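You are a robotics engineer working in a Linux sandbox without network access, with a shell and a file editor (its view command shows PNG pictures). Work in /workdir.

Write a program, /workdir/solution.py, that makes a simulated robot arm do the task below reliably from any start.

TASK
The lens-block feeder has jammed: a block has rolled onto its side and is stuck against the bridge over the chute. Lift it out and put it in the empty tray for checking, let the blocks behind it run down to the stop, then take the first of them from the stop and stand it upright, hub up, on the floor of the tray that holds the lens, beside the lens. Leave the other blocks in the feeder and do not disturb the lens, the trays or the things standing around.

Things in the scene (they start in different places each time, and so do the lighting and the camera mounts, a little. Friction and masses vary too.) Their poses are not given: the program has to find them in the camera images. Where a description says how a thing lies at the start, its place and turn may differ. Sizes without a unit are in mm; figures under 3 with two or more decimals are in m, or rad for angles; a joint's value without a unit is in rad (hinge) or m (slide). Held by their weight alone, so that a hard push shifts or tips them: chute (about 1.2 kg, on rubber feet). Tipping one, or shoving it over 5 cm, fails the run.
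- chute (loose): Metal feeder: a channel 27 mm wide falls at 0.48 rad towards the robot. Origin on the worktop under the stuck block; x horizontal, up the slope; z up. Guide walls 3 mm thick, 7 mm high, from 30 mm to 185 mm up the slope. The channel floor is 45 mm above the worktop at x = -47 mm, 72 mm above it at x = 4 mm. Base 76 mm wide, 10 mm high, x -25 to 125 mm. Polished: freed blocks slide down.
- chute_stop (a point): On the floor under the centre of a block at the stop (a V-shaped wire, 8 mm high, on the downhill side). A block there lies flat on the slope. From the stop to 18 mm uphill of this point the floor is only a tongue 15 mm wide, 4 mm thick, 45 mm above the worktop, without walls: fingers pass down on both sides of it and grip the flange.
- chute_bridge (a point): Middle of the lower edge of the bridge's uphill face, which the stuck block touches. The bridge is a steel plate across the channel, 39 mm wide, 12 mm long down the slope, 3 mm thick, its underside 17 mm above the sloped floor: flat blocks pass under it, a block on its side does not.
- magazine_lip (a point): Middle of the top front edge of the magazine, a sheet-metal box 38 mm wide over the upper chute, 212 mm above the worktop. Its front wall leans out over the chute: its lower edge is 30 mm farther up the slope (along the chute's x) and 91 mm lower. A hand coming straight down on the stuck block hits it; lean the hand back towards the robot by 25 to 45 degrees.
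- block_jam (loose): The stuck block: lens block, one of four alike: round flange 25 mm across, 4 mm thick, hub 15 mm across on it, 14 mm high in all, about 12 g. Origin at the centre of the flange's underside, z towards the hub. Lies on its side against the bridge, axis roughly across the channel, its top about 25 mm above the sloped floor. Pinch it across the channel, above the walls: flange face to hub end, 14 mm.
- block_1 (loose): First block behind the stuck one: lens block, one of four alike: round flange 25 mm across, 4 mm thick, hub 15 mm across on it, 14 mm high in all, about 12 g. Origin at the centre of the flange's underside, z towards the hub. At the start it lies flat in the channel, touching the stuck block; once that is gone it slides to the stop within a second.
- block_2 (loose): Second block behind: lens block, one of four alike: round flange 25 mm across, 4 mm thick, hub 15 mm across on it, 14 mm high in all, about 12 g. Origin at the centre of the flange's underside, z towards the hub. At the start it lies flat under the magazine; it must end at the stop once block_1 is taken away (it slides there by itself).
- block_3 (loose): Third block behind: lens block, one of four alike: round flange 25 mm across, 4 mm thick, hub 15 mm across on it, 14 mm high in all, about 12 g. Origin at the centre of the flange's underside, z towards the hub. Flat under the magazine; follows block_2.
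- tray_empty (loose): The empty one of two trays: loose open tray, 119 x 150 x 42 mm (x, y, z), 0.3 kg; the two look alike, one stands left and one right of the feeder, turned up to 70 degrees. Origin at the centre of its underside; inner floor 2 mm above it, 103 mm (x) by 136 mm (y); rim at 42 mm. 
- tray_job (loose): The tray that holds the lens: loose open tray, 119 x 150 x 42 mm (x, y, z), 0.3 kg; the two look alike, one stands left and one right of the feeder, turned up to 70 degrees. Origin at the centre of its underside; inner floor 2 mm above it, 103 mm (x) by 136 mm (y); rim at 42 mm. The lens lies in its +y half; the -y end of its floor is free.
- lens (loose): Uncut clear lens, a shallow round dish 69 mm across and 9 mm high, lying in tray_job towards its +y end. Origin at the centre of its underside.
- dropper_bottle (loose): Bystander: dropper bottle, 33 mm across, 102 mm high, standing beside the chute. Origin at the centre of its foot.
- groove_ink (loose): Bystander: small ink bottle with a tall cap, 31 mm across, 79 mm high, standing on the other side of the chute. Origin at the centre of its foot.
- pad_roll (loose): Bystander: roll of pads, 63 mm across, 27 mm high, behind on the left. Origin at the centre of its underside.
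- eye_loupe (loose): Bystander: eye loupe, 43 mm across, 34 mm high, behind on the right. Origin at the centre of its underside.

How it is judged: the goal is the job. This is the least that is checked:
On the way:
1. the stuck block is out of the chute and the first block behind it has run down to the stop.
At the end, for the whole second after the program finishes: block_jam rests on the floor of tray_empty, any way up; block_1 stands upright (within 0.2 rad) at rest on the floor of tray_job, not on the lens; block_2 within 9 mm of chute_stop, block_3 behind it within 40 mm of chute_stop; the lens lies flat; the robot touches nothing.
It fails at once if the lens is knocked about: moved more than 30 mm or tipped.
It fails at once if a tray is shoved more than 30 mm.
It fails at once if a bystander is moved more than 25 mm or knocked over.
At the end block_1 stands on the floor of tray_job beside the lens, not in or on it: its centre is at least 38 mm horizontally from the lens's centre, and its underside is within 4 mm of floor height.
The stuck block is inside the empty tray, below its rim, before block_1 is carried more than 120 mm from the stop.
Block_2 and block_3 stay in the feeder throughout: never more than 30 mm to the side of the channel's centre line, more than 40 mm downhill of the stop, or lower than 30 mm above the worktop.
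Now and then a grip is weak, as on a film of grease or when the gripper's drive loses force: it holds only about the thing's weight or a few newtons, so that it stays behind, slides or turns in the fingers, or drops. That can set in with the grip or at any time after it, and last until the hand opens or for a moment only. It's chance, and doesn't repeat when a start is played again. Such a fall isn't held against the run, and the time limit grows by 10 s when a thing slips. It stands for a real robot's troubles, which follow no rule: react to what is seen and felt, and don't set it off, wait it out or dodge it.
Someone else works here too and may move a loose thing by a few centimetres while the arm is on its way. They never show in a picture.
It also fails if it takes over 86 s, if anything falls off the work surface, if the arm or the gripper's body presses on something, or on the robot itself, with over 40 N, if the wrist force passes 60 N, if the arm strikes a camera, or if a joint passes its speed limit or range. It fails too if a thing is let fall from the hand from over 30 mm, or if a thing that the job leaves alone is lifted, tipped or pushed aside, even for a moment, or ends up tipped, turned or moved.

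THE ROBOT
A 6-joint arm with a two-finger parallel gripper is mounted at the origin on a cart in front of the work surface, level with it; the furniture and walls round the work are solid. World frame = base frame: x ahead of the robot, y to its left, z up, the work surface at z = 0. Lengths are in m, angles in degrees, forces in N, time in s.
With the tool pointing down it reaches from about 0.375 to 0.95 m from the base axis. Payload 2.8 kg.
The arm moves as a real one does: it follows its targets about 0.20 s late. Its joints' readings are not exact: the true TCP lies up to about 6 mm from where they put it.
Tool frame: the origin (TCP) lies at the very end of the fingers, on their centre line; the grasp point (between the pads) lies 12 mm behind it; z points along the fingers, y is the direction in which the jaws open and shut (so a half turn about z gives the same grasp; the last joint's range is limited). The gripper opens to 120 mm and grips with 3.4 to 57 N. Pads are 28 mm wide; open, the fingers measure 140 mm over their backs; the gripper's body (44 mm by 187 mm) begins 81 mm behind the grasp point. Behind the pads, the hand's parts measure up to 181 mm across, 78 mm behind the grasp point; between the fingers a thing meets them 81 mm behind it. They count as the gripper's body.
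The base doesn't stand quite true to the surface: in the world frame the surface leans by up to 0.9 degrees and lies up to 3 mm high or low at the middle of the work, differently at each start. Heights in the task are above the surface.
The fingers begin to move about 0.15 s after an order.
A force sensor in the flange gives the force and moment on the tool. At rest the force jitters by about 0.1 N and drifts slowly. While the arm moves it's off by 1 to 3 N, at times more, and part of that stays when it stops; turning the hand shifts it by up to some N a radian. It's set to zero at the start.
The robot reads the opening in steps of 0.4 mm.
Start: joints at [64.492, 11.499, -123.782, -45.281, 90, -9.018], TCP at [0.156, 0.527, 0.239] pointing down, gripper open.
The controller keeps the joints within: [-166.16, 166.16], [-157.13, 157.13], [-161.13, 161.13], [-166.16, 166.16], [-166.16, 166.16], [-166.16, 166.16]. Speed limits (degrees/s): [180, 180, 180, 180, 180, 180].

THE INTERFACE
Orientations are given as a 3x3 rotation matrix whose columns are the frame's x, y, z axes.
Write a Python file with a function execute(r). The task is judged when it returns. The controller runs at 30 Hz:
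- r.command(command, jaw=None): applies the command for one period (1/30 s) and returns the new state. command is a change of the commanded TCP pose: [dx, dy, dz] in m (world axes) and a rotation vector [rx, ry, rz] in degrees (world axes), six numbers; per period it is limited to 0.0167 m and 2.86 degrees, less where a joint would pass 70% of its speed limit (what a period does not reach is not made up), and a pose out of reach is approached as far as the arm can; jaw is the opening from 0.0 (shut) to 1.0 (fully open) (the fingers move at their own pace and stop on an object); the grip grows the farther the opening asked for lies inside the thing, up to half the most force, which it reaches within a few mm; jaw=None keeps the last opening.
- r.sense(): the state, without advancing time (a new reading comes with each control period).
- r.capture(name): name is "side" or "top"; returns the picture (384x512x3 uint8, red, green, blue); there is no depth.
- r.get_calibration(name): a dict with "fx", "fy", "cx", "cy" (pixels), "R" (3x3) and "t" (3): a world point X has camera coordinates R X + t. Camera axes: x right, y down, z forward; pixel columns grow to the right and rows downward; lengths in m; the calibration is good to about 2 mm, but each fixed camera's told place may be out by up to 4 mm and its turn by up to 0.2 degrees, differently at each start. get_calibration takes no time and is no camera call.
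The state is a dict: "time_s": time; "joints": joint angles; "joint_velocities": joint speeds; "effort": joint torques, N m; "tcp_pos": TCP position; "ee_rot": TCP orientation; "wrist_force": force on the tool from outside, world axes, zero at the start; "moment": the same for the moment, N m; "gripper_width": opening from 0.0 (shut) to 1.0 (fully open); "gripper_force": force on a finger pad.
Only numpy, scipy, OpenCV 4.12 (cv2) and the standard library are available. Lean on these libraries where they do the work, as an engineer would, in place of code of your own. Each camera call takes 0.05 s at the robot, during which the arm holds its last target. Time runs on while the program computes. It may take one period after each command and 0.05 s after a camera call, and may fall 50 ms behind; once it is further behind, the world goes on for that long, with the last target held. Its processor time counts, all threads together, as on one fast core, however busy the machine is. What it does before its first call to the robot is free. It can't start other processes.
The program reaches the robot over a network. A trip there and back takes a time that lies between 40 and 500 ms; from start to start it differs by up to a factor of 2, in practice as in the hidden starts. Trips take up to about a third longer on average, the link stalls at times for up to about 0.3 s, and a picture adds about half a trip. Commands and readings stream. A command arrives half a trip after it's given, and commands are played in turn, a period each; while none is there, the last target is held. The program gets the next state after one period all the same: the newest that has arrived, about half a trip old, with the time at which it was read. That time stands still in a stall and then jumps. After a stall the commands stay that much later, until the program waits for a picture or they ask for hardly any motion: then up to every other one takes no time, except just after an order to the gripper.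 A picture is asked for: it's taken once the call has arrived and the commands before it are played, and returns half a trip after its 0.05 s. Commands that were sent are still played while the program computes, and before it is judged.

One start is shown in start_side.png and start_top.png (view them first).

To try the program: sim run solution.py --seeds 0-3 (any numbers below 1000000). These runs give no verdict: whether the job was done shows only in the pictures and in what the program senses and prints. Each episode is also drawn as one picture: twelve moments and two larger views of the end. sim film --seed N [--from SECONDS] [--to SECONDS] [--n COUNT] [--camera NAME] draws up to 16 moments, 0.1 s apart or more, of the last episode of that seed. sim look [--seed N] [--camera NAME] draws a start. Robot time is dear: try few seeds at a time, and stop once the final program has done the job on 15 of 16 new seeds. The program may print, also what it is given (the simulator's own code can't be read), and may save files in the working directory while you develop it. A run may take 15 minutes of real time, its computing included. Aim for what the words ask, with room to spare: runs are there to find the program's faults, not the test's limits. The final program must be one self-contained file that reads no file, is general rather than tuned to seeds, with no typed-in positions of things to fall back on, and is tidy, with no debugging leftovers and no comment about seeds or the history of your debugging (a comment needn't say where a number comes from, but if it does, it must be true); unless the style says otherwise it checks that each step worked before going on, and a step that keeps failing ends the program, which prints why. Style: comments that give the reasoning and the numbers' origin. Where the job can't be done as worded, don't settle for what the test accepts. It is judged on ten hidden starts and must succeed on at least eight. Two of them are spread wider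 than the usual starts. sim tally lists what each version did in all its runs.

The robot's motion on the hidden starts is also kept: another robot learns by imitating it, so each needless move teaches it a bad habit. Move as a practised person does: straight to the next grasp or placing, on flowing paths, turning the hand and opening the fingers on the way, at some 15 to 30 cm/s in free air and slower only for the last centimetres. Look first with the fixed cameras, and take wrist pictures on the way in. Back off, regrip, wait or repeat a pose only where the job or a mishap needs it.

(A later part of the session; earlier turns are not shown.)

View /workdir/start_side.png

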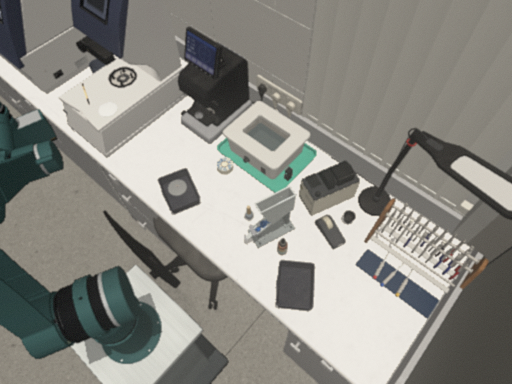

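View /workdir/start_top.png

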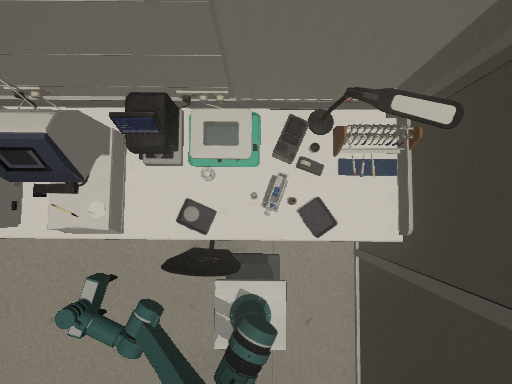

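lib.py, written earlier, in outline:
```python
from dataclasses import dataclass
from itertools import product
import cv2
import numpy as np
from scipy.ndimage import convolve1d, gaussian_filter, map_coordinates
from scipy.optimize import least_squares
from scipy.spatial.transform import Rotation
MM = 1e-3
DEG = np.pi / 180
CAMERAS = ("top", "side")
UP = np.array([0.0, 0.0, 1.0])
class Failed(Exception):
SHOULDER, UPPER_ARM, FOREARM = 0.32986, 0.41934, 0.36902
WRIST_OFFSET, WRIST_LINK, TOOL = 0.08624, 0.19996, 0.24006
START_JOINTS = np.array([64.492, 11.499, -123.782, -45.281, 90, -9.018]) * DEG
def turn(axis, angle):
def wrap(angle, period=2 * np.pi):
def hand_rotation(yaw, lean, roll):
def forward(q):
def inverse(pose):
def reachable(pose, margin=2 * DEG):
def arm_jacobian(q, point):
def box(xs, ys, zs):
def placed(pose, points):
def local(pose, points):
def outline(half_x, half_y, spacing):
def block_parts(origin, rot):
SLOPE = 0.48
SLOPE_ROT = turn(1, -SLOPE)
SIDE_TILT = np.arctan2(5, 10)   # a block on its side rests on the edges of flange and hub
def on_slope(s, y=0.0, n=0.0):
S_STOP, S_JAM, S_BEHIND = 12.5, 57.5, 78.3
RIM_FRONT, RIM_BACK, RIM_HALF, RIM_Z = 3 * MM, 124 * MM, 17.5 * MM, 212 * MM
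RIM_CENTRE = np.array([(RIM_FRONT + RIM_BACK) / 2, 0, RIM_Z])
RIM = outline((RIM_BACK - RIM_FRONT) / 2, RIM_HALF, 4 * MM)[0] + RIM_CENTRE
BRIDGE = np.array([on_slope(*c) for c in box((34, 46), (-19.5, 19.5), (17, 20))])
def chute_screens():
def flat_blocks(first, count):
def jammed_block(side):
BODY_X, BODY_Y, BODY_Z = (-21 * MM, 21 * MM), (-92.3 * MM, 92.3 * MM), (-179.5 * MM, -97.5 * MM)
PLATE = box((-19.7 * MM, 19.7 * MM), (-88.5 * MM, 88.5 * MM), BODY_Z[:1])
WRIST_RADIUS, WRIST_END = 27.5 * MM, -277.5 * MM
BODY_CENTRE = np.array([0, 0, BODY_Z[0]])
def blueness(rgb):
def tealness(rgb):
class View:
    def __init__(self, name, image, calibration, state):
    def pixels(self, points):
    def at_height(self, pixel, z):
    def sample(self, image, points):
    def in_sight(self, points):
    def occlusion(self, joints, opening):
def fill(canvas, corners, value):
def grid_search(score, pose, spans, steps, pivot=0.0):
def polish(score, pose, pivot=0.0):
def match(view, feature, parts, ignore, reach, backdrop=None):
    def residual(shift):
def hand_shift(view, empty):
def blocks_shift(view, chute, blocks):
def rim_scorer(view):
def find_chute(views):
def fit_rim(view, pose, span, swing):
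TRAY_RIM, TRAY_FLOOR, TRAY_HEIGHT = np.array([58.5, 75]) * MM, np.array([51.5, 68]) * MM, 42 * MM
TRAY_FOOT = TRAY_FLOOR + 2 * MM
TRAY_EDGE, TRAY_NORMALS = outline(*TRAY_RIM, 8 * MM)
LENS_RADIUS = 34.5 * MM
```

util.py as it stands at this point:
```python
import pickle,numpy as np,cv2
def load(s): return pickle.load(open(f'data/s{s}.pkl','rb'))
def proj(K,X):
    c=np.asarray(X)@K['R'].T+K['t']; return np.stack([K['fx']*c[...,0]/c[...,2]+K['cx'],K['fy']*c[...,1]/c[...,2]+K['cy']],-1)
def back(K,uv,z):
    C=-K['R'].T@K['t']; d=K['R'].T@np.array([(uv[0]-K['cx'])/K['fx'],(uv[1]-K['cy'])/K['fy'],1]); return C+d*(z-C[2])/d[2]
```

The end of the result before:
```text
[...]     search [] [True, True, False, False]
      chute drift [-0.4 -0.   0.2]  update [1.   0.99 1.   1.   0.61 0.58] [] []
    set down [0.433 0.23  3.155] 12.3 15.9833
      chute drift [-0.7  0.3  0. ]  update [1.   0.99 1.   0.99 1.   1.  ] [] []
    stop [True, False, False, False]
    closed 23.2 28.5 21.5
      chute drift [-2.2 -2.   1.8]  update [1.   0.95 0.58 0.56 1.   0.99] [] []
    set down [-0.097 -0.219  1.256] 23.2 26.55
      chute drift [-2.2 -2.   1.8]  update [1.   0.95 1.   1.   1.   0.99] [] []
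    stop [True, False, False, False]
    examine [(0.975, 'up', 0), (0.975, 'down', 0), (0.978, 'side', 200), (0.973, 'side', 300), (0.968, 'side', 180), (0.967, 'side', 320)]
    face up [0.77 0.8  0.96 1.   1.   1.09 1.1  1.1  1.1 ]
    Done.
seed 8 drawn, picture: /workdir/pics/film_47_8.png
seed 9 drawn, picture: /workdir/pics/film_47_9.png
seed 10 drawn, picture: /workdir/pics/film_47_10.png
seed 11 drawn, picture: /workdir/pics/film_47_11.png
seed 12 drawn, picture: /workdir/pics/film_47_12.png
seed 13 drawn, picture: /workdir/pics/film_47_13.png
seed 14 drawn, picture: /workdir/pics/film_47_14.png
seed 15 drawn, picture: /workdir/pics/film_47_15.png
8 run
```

```bash
cd /workdir; cat p1.py p2.py p3.py > lib.py; cat > t9.py <<'E'
from lib import *
import lib,pickle
from util import load
from scipy.optimize import minimize
np.set_printoptions(precision=1,suppress=True,linewidth=220)
T=[]
for s in range(20):
    d=load(s);V={c:View(c,d[c][0],d['cal_'+c],d['s0']) for c in CAMERAS}
    ch=fit_rim(V['top'],find_chute(V),.012,3*DEG)[0]
    sd=fit_rim(V['side'],ch,.015,0)[0];P={'top':ch,'side':ch+(placed(sd,[RIM_CENTRE])-placed(ch,[RIM_CENTRE]))[0]}
    def f(p):
        blk=block_parts(on_slope(S_JAM+p[0],1+p[1],13),SLOPE_ROT@turn(2,p[2]*DEG*5)@turn(0,np.pi/2+SIDE_TILT+p[3]*DEG*5))
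        return -sum(blocks_shift(V[c],P[c],[blk]+flat_blocks(S_BEHIND+p[4],3))[1] for c in CAMERAS)
    r=minimize(f,np.zeros(5),method='Nelder-Mead',options=dict(initial_simplex=np.vstack([np.zeros(5),np.eye(5)*2]),maxfev=120))
    print(s,r.x*[1,1,5,5,1],round(f(np.zeros(5)),3),round(r.fun,3))
    x,y=np.meshgrid(np.linspace(30,-30,200),np.linspace(30,-30,200),indexing='ij')
    G=np.array([on_slope(S_JAM+8+a,b,14) for a,b in zip(x.ravel(),y.ravel())])
    T.append(cv2.vconcat([cv2.remap(d[c][0][...,::-1],*[u.reshape(200,200) for u in np.float32(V[c].pixels(placed(P[c],G))).T.copy()],cv2.INTER_CUBIC) for c in CAMERAS]))
cv2.imwrite('pics/z.png',cv2.vconcat([cv2.hconcat(T[:10]),cv2.hconcat(T[10:])]))
for s,t0,t1 in ((10,7.7,8.8),(14,8.4,9.4),(15,8.9,10)):
    d=pickle.load(open(f'data/x3_{s}.pkl','rb'));L=[l for l in d['log'] if t0<l['time_s']<t1]
    W=[View(n,im,d['cal'][n],st) for n,im,st in d['pics'][:2]];ch=Scene(dict(top=W[0],side=W[1])).chute.pose;N=turn(2,ch[2])@SLOPE_ROT;print(s,ch*[1e3,1e3,57])
    for l in L[::2]: print('  ',round(l['time_s'],2),local(ch,l['tcp_pos'])*1e3,Rotation.from_matrix(l['ee_rot']@np.diag([1,-1,-1])).as_euler('ZYX',True),round(l['gripper_width']*120,1),round(l['gripper_force'],1),(l['wrist_force']-L[0]['wrist_force'])@N,l['moment']-L[0]['moment'])
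E
OMP_NUM_THREADS=1 python3 t9.py
```

View /workdir/pics/z.png

```text
0 [  0.6  -0.2 -12.   -6.5   1.7] -1.843 -1.898
1 [ 0.8 -2.7  0.3 -5.7  1.3] -1.805 -1.899
2 [  3.   -1.6 -21.6  -3.3   1.8] -1.873 -1.908
3 [  1.1  -0.8 -13.5 -12.9   0.7] -1.892 -1.939
4 [  0.6  -1.1 -13.4  -9.5   1.2] -1.799 -1.881
5 [  1.6  -2.9 -10.2  -2.3   0.9] -1.793 -1.848
6 [-0.1 -2.8  4.  -2.8  1. ] -1.845 -1.904
7 [-1.  -2.6 -7.6  0.4  0.4] -1.846 -1.881
8 [  0.1  -1.6 -10.   -9.1  -0.2] -1.792 -1.858
9 [  0.3  -0.4 -17.9 -11.8   0.5] -1.812 -1.876
10 [-2.7 -3.5 -8.8 24.6 -4.1] -1.823 -1.891
11 [  2.9  -2.  -16.7  -1.8   2. ] -1.877 -1.915
12 [  0.1  -1.1 -13.2  -7.5   1.2] -1.792 -1.857
13 [-0.2 -2.4 -6.8 -4.6  0.8] -1.835 -1.897
14 [  3.3  -3.7 -33.8  14.   -1. ] -1.874 -1.922
15 [-2.3 -3.2 -1.9  0.4 -1.1] -1.789 -1.854
16 [  0.9  -1.1 -14.3 -13.    0.6] -1.825 -1.908
17 [-1.4 -1.8 -3.8  0.5  0.6] -1.866 -1.897
18 [  0.8   0.3 -12.1  -9.9   0.2] -1.859 -1.901
19 [-1.4 -3.4 -2.7 -8.1  0. ] -1.766 -1.868
10 [533.1 -22.9  14.1]
   7.72 [-5.  -4.9 93. ] [ 14.3 -37.2  14.8] 31.0 0.0 [0. 0. 0.] [0. 0. 0.]
   7.79 [-4.4 -4.3 89.9] [ 14.2 -37.   15. ] 31.0 0.0 [-0.   0.8 -1.1] [ 0. -0. -0.]
   7.85 [-4.1 -3.8 87.5] [ 14.1 -36.9  15.1] 31.0 0.0 [-0.   0.3 -0.7] [0. 0. 0.]
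   7.92 [-3.7 -3.5 85.7] [ 14.1 -36.8  15.2] 31.0 0.0 [-0.1  0.2 -0.1] [-0.  0. -0.]
   7.99 [-3.4 -3.5 85.4] [ 14.1 -36.9  15.1] 31.0 0.0 [ 0.2  0.1 -0. ] [-0. -0.  0.]
   8.05 [-3.3 -3.5 85.2] [ 14.1 -36.9  15.1] 31.0 0.0 [-0.1  0.5  0.1] [-0.  0. -0.]
   8.12 [-3.1 -3.6 85.2] [ 14.2 -36.9  15.1] 31.0 0.0 [-0.   0.8  0.1] [ 0. -0. -0.]
   8.18 [-3.1 -3.6 85.1] [ 14.2 -36.9  15.1] 30.3 0.0 [0.4 1.  0. ] [-0.  0.  0.]
   8.25 [-3.  -3.6 85.2] [ 14.2 -37.   15. ] 26.9 0.0 [-0.1  0.6  0.1] [-0.  0. -0.]
   8.32 [-3.  -3.7 85.2] [ 14.2 -37.   15. ] 22.4 3.6 [0.4 0.3 0.1] [-0. -0. -0.]
   8.39 [-3.  -3.7 85.2] [ 14.2 -37.   15. ] 20.6 25.6 [ 0.4  0.5 -0.5] [-0.  -0.1 -0. ]
   8.46 [-2.9 -3.7 85.2] [ 14.2 -37.   15. ] 20.6 25.6 [ 0.8  0.6 -0.7] [-0. -0. -0.]
   8.53 [-2.9 -3.7 85.2] [ 14.2 -37.   15. ] 20.6 25.6 [ 0.4  0.5 -0.6] [-0. -0. -0.]
   8.59 [-2.9 -3.7 85.2] [ 14.2 -37.   15. ] 20.6 25.6 [ 0.6  0.8 -0.5] [-0. -0. -0.]
   8.66 [-2.9 -3.7 85.2] [ 14.2 -37.   15. ] 20.6 25.6 [ 0.6  0.6 -0.2] [-0. -0. -0.]
   8.72 [-2.9 -3.7 85.2] [ 14.2 -37.   15. ] 20.6 25.6 [ 0.4  0.9 -0.5] [-0. -0. -0.]
   8.79 [-2.9 -3.7 85.2] [ 14.2 -37.   15. ] 20.6 25.6 [ 0.4  0.8 -0.6] [-0.  -0.  -0.1]
14 [523.8  28.3  -7. ]
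   8.41 [  2.5 -10.6  87.4] [ -7.  -37.3  14.9] 31.0 0.0 [0. 0. 0.] [0. 0. 0.]
   8.47 [  2.7 -10.7  85.7] [ -7.  -37.2  14.9] 31.0 0.0 [-0.1  0.9 -0.1] [0. 0. 0.]
   8.54 [  2.7 -10.7  84.6] [ -7.  -37.2  15. ] 31.0 0.0 [-0.2  0.4 -0.2] [-0.  0.  0.]
   8.61 [  2.7 -10.7  83.9] [ -7.  -37.1  15. ] 31.0 0.0 [-0.   0.8 -0.4] [ 0. -0. -0.]
   8.68 [  2.7 -10.6  83.5] [ -7.  -37.1  15. ] 31.0 0.0 [0.  0.5 0.2] [ 0.  0. -0.]
   8.74 [  2.6 -10.7  83.2] [ -7.  -37.1  15. ] 31.0 0.0 [ 0.5  0.6 -0.1] [0. 0. 0.]
   8.81 [  2.6 -10.6  83.1] [ -7. -37.  15.] 31.0 0.0 [-0.1  0.5  0. ] [-0.  0.  0.]
   8.88 [  2.6 -10.6  83. ] [ -7.1 -37.   15. ] 30.3 0.0 [-0.1  0.9 -0.2] [-0.  0.  0.]
   8.94 [  2.6 -10.6  82.9] [ -7.1 -37.   15. ] 26.5 0.0 [-0.7  0.7 -0.2] [-0.  0.  0.]
   9.01 [  2.5 -10.   83.1] [ -7.1 -37.   15.2] 22.4 2.7 [0.  2.6 0.6] [ 0.3 -0.   0.3]
   9.07 [  2.5 -10.1  83. ] [ -7.1 -37.   15.1] 20.6 25.5 [ 0.5  1.9 -0. ] [ 0.3 -0.1  0.2]
   9.14 [  2.5 -10.   83. ] [ -7.1 -37.   15.1] 20.2 25.5 [ 0.7  0.8 -0.5] [ 0.1 -0.1  0.1]
   9.21 [  2.5 -10.   83. ] [ -7.  -37.   15.1] 20.2 25.6 [0.9 0.7 0.2] [ 0.1 -0.1  0. ]
   9.28 [ 2.5 -9.9 82.9] [ -7. -37.  15.] 20.2 25.6 [1.1 0.8 0.3] [ 0.1 -0.1  0.1]
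   9.34 [ 2.5 -9.9 82.9] [ -7. -37.  15.] 20.2 25.6 [0.9 0.9 0.2] [ 0.1 -0.1  0.1]
15 [457.6  52.3 -27.4]
   8.93 [ 3.2 -9.  80.3] [-27.6 -27.6  15.1] 12.3 28.8 [0. 0. 0.] [0. 0. 0.]
   9.0 [ 3.1 -9.  80.3] [-27.6 -27.6  15.1] 12.3 28.8 [0.2 0.2 0.2] [ 0. -0.  0.]
   9.07 [ 3.2 -9.  80.3] [-27.6 -27.6  15.1] 12.3 28.8 [ 0.1  0.1 -0.1] [ 0. -0.  0.]
   9.14 [ 3.2 -9.  80.3] [-27.6 -27.6  15.1] 12.3 28.8 [-0.2  0.1 -0.3] [0.  0.1 0. ]
   9.21 [ 3.2 -9.2 80.7] [-27.6 -27.5  15. ] 12.3 28.3 [ 0.4  1.8 -8.8] [-0.1  0.  -0.1]
   9.27 [  3.  -10.2  83.1] [-27.6 -27.5  14.8] 12.3 28.4 [  1.8  -0.3 -10. ] [-0.5 -0.1 -0.3]
   9.34 [  1.2 -10.3  89. ] [-27.7 -27.4  14.9] 12.3 28.4 [-0.7  1.1 -8. ] [-0.2  0.2 -0.1]
   9.5 [-3.1 -8.9 97.7] [-27.6 -27.4  14.2] 12.3 28.4 [-1.1  2.5 -6. ] [0.1 0.3 0. ]
   9.57 [-2.  -9.2 93. ] [-27.6 -27.2  14.1] 12.3 28.9 [-1.  -1.8 -1.2] [-0.1 -0.2 -0.1]
   9.64 [-0.1 -5.7 92.3] [-27.6 -27.8  15.3] 12.3 29.8 [-0.9 -2.4 29.3] [ 1.2 -0.3  0.7]
   9.7 [ 2.5 -8.4 86.1] [-27.5 -27.7  14.6] 12.3 28.6 [  4.9  -1.1 -10.6] [-0.8 -0.7 -0.5]
   9.78 [ 3.4 -8.6 84.5] [-27.6 -27.7  14.7] 12.3 28.6 [ 5.   1.1 -3.9] [-0.4 -0.9 -0.3]
   9.84 [ 3.4 -9.2 84.4] [-27.6 -27.7  14.7] 12.3 28.5 [ 2.7  0.4 -6.2] [-0.5 -0.5 -0.3]
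   9.91 [ 2.6 -8.7 87.3] [-27.6 -27.7  14.8] 12.3 28.5 [ 1.2  1.7 -3.8] [-0.1 -0.1 -0.1]
   9.97 [ 2.5 -8.7 87.2] [-27.6 -27.7  14.8] 12.3 28.6 [ 2.1  1.8 -5.5] [-0.1 -0.3 -0.1]
```

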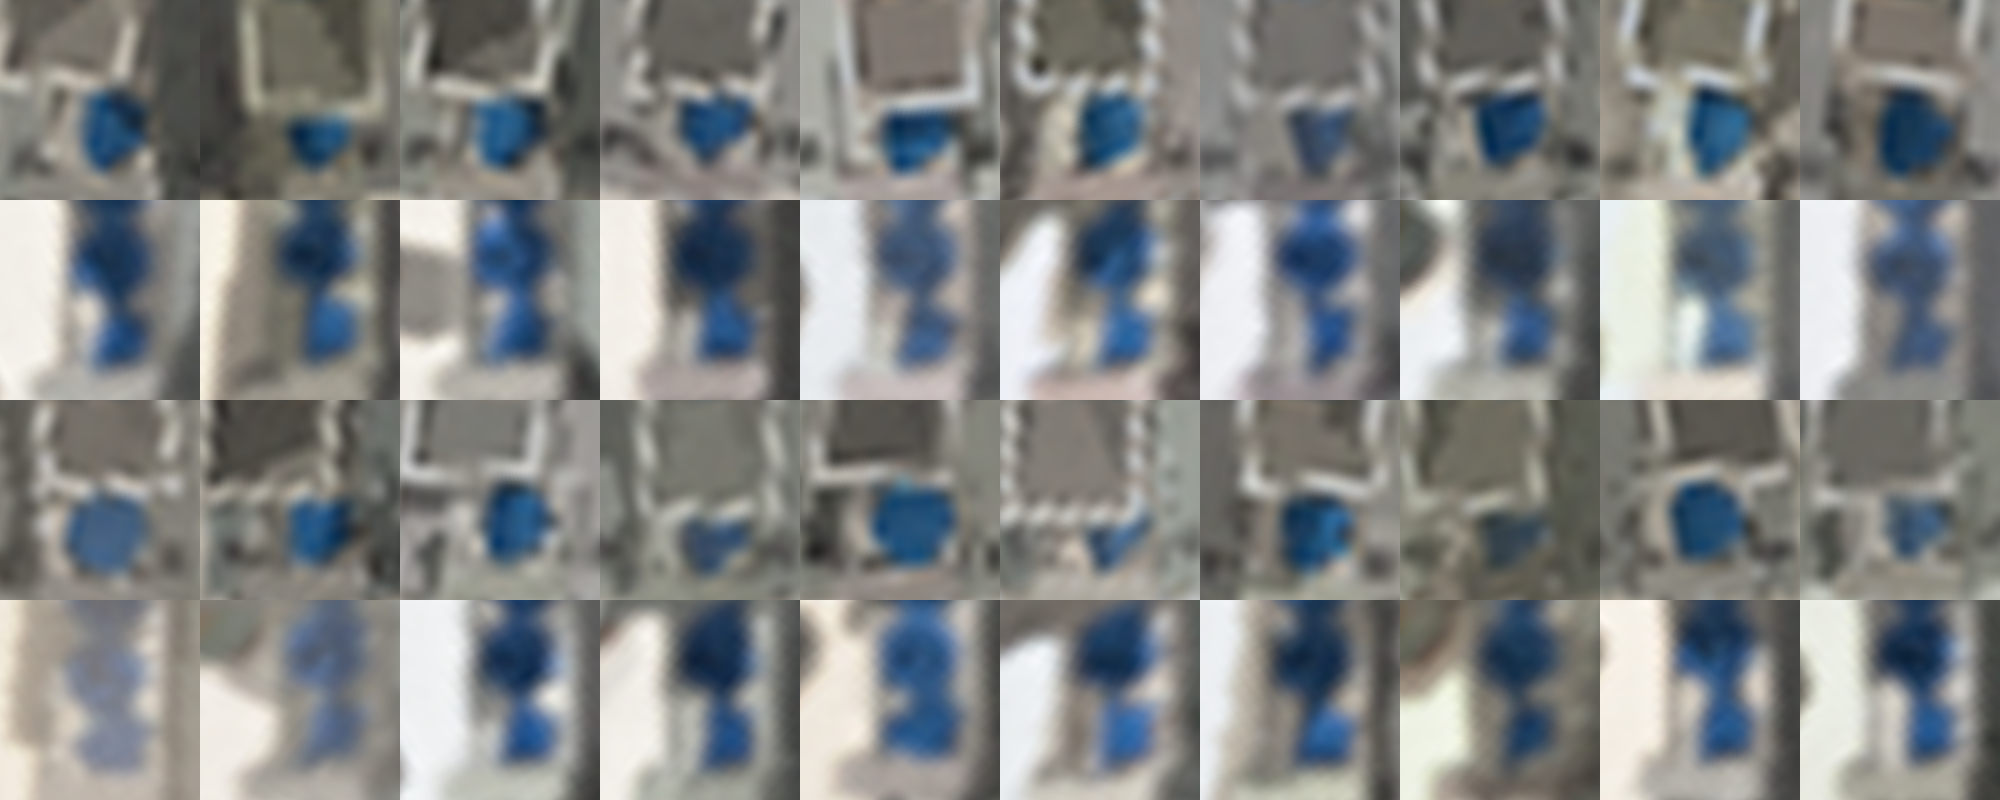

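```bash
cd /workdir; cat > t10.py <<'E'
from lib import *
import pickle
from util import load
np.set_printoptions(precision=3,suppress=True,linewidth=220)
for s in range(20):
    d=load(s);V={c:View(c,d[c][0],d['cal_'+c],d['s0']) for c in CAMERAS}
    ch=fit_rim(V['top'],find_chute(V),.012,3*DEG)[0]
    sd=fit_rim(V['side'],ch,.015,0)[0];P={'top':ch,'side':ch+(placed(sd,[RIM_CENTRE])-placed(ch,[RIM_CENTRE]))[0]}
    def f(y,n,yaw,tilt,ds=0):
        blk=block_parts(on_slope(S_JAM+ds,y,n),SLOPE_ROT@turn(2,yaw*DEG)@turn(0,np.pi/2+tilt*DEG))
        return np.array([blocks_shift(V[c],P[c],[blk]+flat_blocks(S_BEHIND+ds,3))[1] for c in CAMERAS])
    a=f(-1,13,-10,22);print(s,a,f(-2,15,-10,60,-1)-a,(f(-2,15,-10,60,-1)-a).sum().round(3),f(-1.5,14,0,90)-a)
np.set_printoptions(precision=1)
for s,t0,t1 in ((15,20.3,22.9),):
    d=pickle.load(open(f'data/x3_{s}.pkl','rb'));L=[l for l in d['log'] if t0<l['time_s']<t1]
    W=[View(n,im,d['cal'][n],st) for n,im,st in d['pics'][:2]];ch=Scene(dict(top=W[0],side=W[1])).chute.pose;N=turn(2,ch[2])@SLOPE_ROT;print(s,ch*[1e3,1e3,57])
    for l in L[::2]: print('  ',round(l['time_s'],2),(local(ch,l['tcp_pos'])-on_slope(0))@SLOPE_ROT*1e3,Rotation.from_matrix(l['ee_rot']@np.diag([1,-1,-1])).as_euler('ZYX',True),round(l['gripper_width']*120,1),round(l['gripper_force'],1),(l['wrist_force']-L[0]['wrist_force'])@N)
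E
OMP_NUM_THREADS=1 python3 t10.py
```

```text
0 [0.964 0.907] [-0.032 -0.081] -0.114 [-0.064 -0.149]
1 [0.931 0.948] [-0.043 -0.151] -0.195 [-0.082 -0.24 ]
2 [0.951 0.927] [-0.016 -0.061] -0.077 [-0.031 -0.116]
3 [0.97  0.963] [-0.018 -0.111] -0.129 [-0.033 -0.19 ]
4 [0.967 0.901] [-0.019 -0.145] -0.163 [-0.037 -0.212]
5 [0.953 0.894] [-0.055 -0.15 ] -0.205 [-0.089 -0.26 ]
6 [0.961 0.928] [-0.025 -0.122] -0.147 [-0.042 -0.177]
7 [0.955 0.917] [-0.026 -0.149] -0.176 [-0.046 -0.264]
8 [0.941 0.913] [-0.04  -0.103] -0.144 [-0.068 -0.167]
9 [0.956 0.893] [ 0.001 -0.078] -0.077 [-0.022 -0.12 ]
10 [0.932 0.865] [-0.     0.042] 0.041 [-0.038 -0.008]
11 [0.967 0.943] [-0.057 -0.08 ] -0.136 [-0.093 -0.159]
12 [0.947 0.902] [-0.041 -0.127] -0.167 [-0.074 -0.197]
13 [0.951 0.941] [-0.025 -0.15 ] -0.174 [-0.044 -0.234]
14 [0.919 0.903] [0.03  0.037] 0.067 [ 0.004 -0.011]
15 [0.924 0.908] [-0.037 -0.115] -0.151 [-0.06  -0.237]
16 [0.961 0.926] [-0.022 -0.134] -0.156 [-0.045 -0.211]
17 [0.963 0.925] [-0.011 -0.096] -0.107 [-0.018 -0.154]
18 [0.947 0.926] [ 0.016 -0.111] -0.095 [ 0.003 -0.188]
19 [0.914 0.927] [-0.035 -0.152] -0.187 [-0.06  -0.233]
15 [457.6  52.3 -27.4]
   20.33 [ 2.9 -8.3 20.9] [-27.6 -24.8  -0.4] 37.0 0.0 [0. 0. 0.]
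   20.4 [ 2.9 -8.6 15.4] [-27.7 -25.7  -0.3] 37.0 0.0 [ 0.4  0.1 -1.2]
   20.47 [ 3.2 -8.5 10.7] [-27.7 -26.4  -0.3] 37.0 0.0 [ 0.7 -0.2 -0.9]
   20.52 [ 3.3 -7.7  7.2] [-27.6 -26.7  -0.2] 37.0 0.0 [-0.3 -0.1 -0.1]
   20.59 [ 4.  -6.6  3.7] [-27.5 -27.   -0.2] 37.0 0.0 [ 0.6 -1.1 -0.5]
   20.66 [ 4.5 -5.5  0.6] [-27.4 -27.2  -0.1] 37.0 0.0 [-0.3 -1.5  0.2]
   20.73 [ 5.3 -5.3 -2.4] [-27.5 -27.4  -0.1] 37.0 0.0 [ 0.1 -0.1 -0.5]
   20.8 [ 6.1 -5.3 -5. ] [-27.5 -27.5  -0.1] 37.0 0.0 [ 0.6 -0.3 -0.9]
   20.87 [ 6.6 -5.4 -6.7] [-27.5 -27.6  -0.1] 37.0 0.0 [-0.6 -0.8  0.1]
   20.93 [ 6.9 -5.5 -7.6] [-27.5 -27.6  -0. ] 37.0 0.0 [-0.3 -1.3 -0. ]
   21.0 [ 7.2 -5.5 -8.3] [-27.6 -27.6  -0. ] 37.0 0.0 [-0.6 -0.9 -0.7]
   21.07 [ 7.3 -5.6 -8.6] [-27.6 -27.6  -0. ] 37.0 0.0 [-0.6 -0.6 -1. ]
   21.13 [ 7.4 -5.6 -8.8] [-27.6 -27.7  -0. ] 37.0 0.0 [-0.5 -1.  -0.8]
   21.19 [ 7.4 -5.6 -8.9] [-27.6 -27.6  -0. ] 34.8 0.0 [-0.  -0.8 -0.6]
   21.27 [ 7.3 -5.4 -9. ] [-27.6 -27.6   0. ] 29.9 0.1 [ 0.2 -0.5 -0.5]
   21.32 [ 7.2 -4.7 -9. ] [-27.6 -27.6   0.2] 25.8 1.3 [ 0.9  1.4 -0.7]
   21.4 [ 6.9 -4.1 -8.9] [-27.6 -27.5   0.3] 23.2 28.5 [-1.   1.6  1. ]
   21.47 [ 6.9 -4.1 -9. ] [-27.6 -27.5   0.3] 23.2 28.5 [-0.3  2.2 -0.5]
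   21.53 [ 6.9 -4.1 -9. ] [-27.6 -27.5   0.3] 23.2 28.5 [-0.3  2.3 -0.5]
   21.6 [ 7.  -4.1 -9. ] [-27.6 -27.5   0.3] 23.2 28.5 [-0.3  2.4 -0.7]
   21.66 [ 6.9 -4.1 -9. ] [-27.6 -27.5   0.3] 23.2 28.5 [-0.1  2.4 -0.2]
   21.73 [ 6.9 -4.2 -9. ] [-27.6 -27.5   0.3] 23.2 28.5 [-0.   2.7 -0.2]
   21.79 [ 7.  -4.2 -9. ] [-27.6 -27.5   0.3] 23.2 28.5 [-0.3  2.5 -0.4]
   21.87 [ 7.  -4.1 -9. ] [-27.6 -27.5   0.3] 23.2 28.5 [-0.2  2.4 -0.1]
   21.93 [ 6.9 -4.2 -9. ] [-27.6 -27.5   0.3] 23.2 28.5 [-0.2  3.   2.4]
   22.0 [ 6.9 -4.2 -9.1] [-27.6 -27.5   0.3] 23.2 28.5 [0.  3.7 5.1]
   22.06 [ 6.9 -4.2 -9.1] [-27.6 -27.5   0.3] 23.2 28.5 [0.2 3.9 7.4]
   22.13 [ 6.9 -4.2 -9.1] [-27.6 -27.4   0.3] 23.2 28.5 [-1.5  2.6  7.2]
   22.19 [ 7.  -4.3 -9. ] [-27.5 -27.3   0.2] 23.2 28.5 [-1.7  2.4  0.4]
   22.27 [ 7.7 -5.4 -6.9] [-27.5 -27.2  -0. ] 23.2 28.5 [ 0.1  1.3 -3. ]
   22.32 [ 8.2 -6.1 -2.9] [-27.5 -27.1  -0.1] 23.2 28.5 [ 1.1  1.8 -3. ]
   22.39 [ 8.9 -7.8  2.6] [-27.6 -26.7  -0.3] 23.2 28.5 [ 0.4  0.2 -0.9]
   22.46 [ 8.6 -8.5  8.8] [-27.7 -25.9  -0.4] 22.8 28.5 [ 0.2 -0.5 -0.8]
   22.52 [ 7.1 -7.8 15.8] [-27.5 -24.6  -0.5] 22.8 28.5 [ 1.2 -1.1 -1.7]
   22.59 [ 5.6 -7.1 23.3] [-27.3 -22.9  -0.4] 22.8 28.5 [ 0.5 -0.3 -2.1]
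   22.67 [ 5.6 -8.7 30.9] [-26.9 -21.   -0.4] 22.8 28.5 [-0.3 -0.1 -1.3]
   22.73 [  6.5 -11.9  35.7] [-26.2 -19.5  -0.4] 22.8 28.5 [-1.2  1.2 -1.9]
   22.8 [  9.2 -19.   39.3] [-24.9 -17.7  -0.4] 22.8 28.5 [-0.6  1.7 -0.7]
   22.86 [ 12.5 -26.9  40.1] [-23.6 -16.5  -0.4] 22.8 28.5 [-0.4  0.9 -1.2]
```

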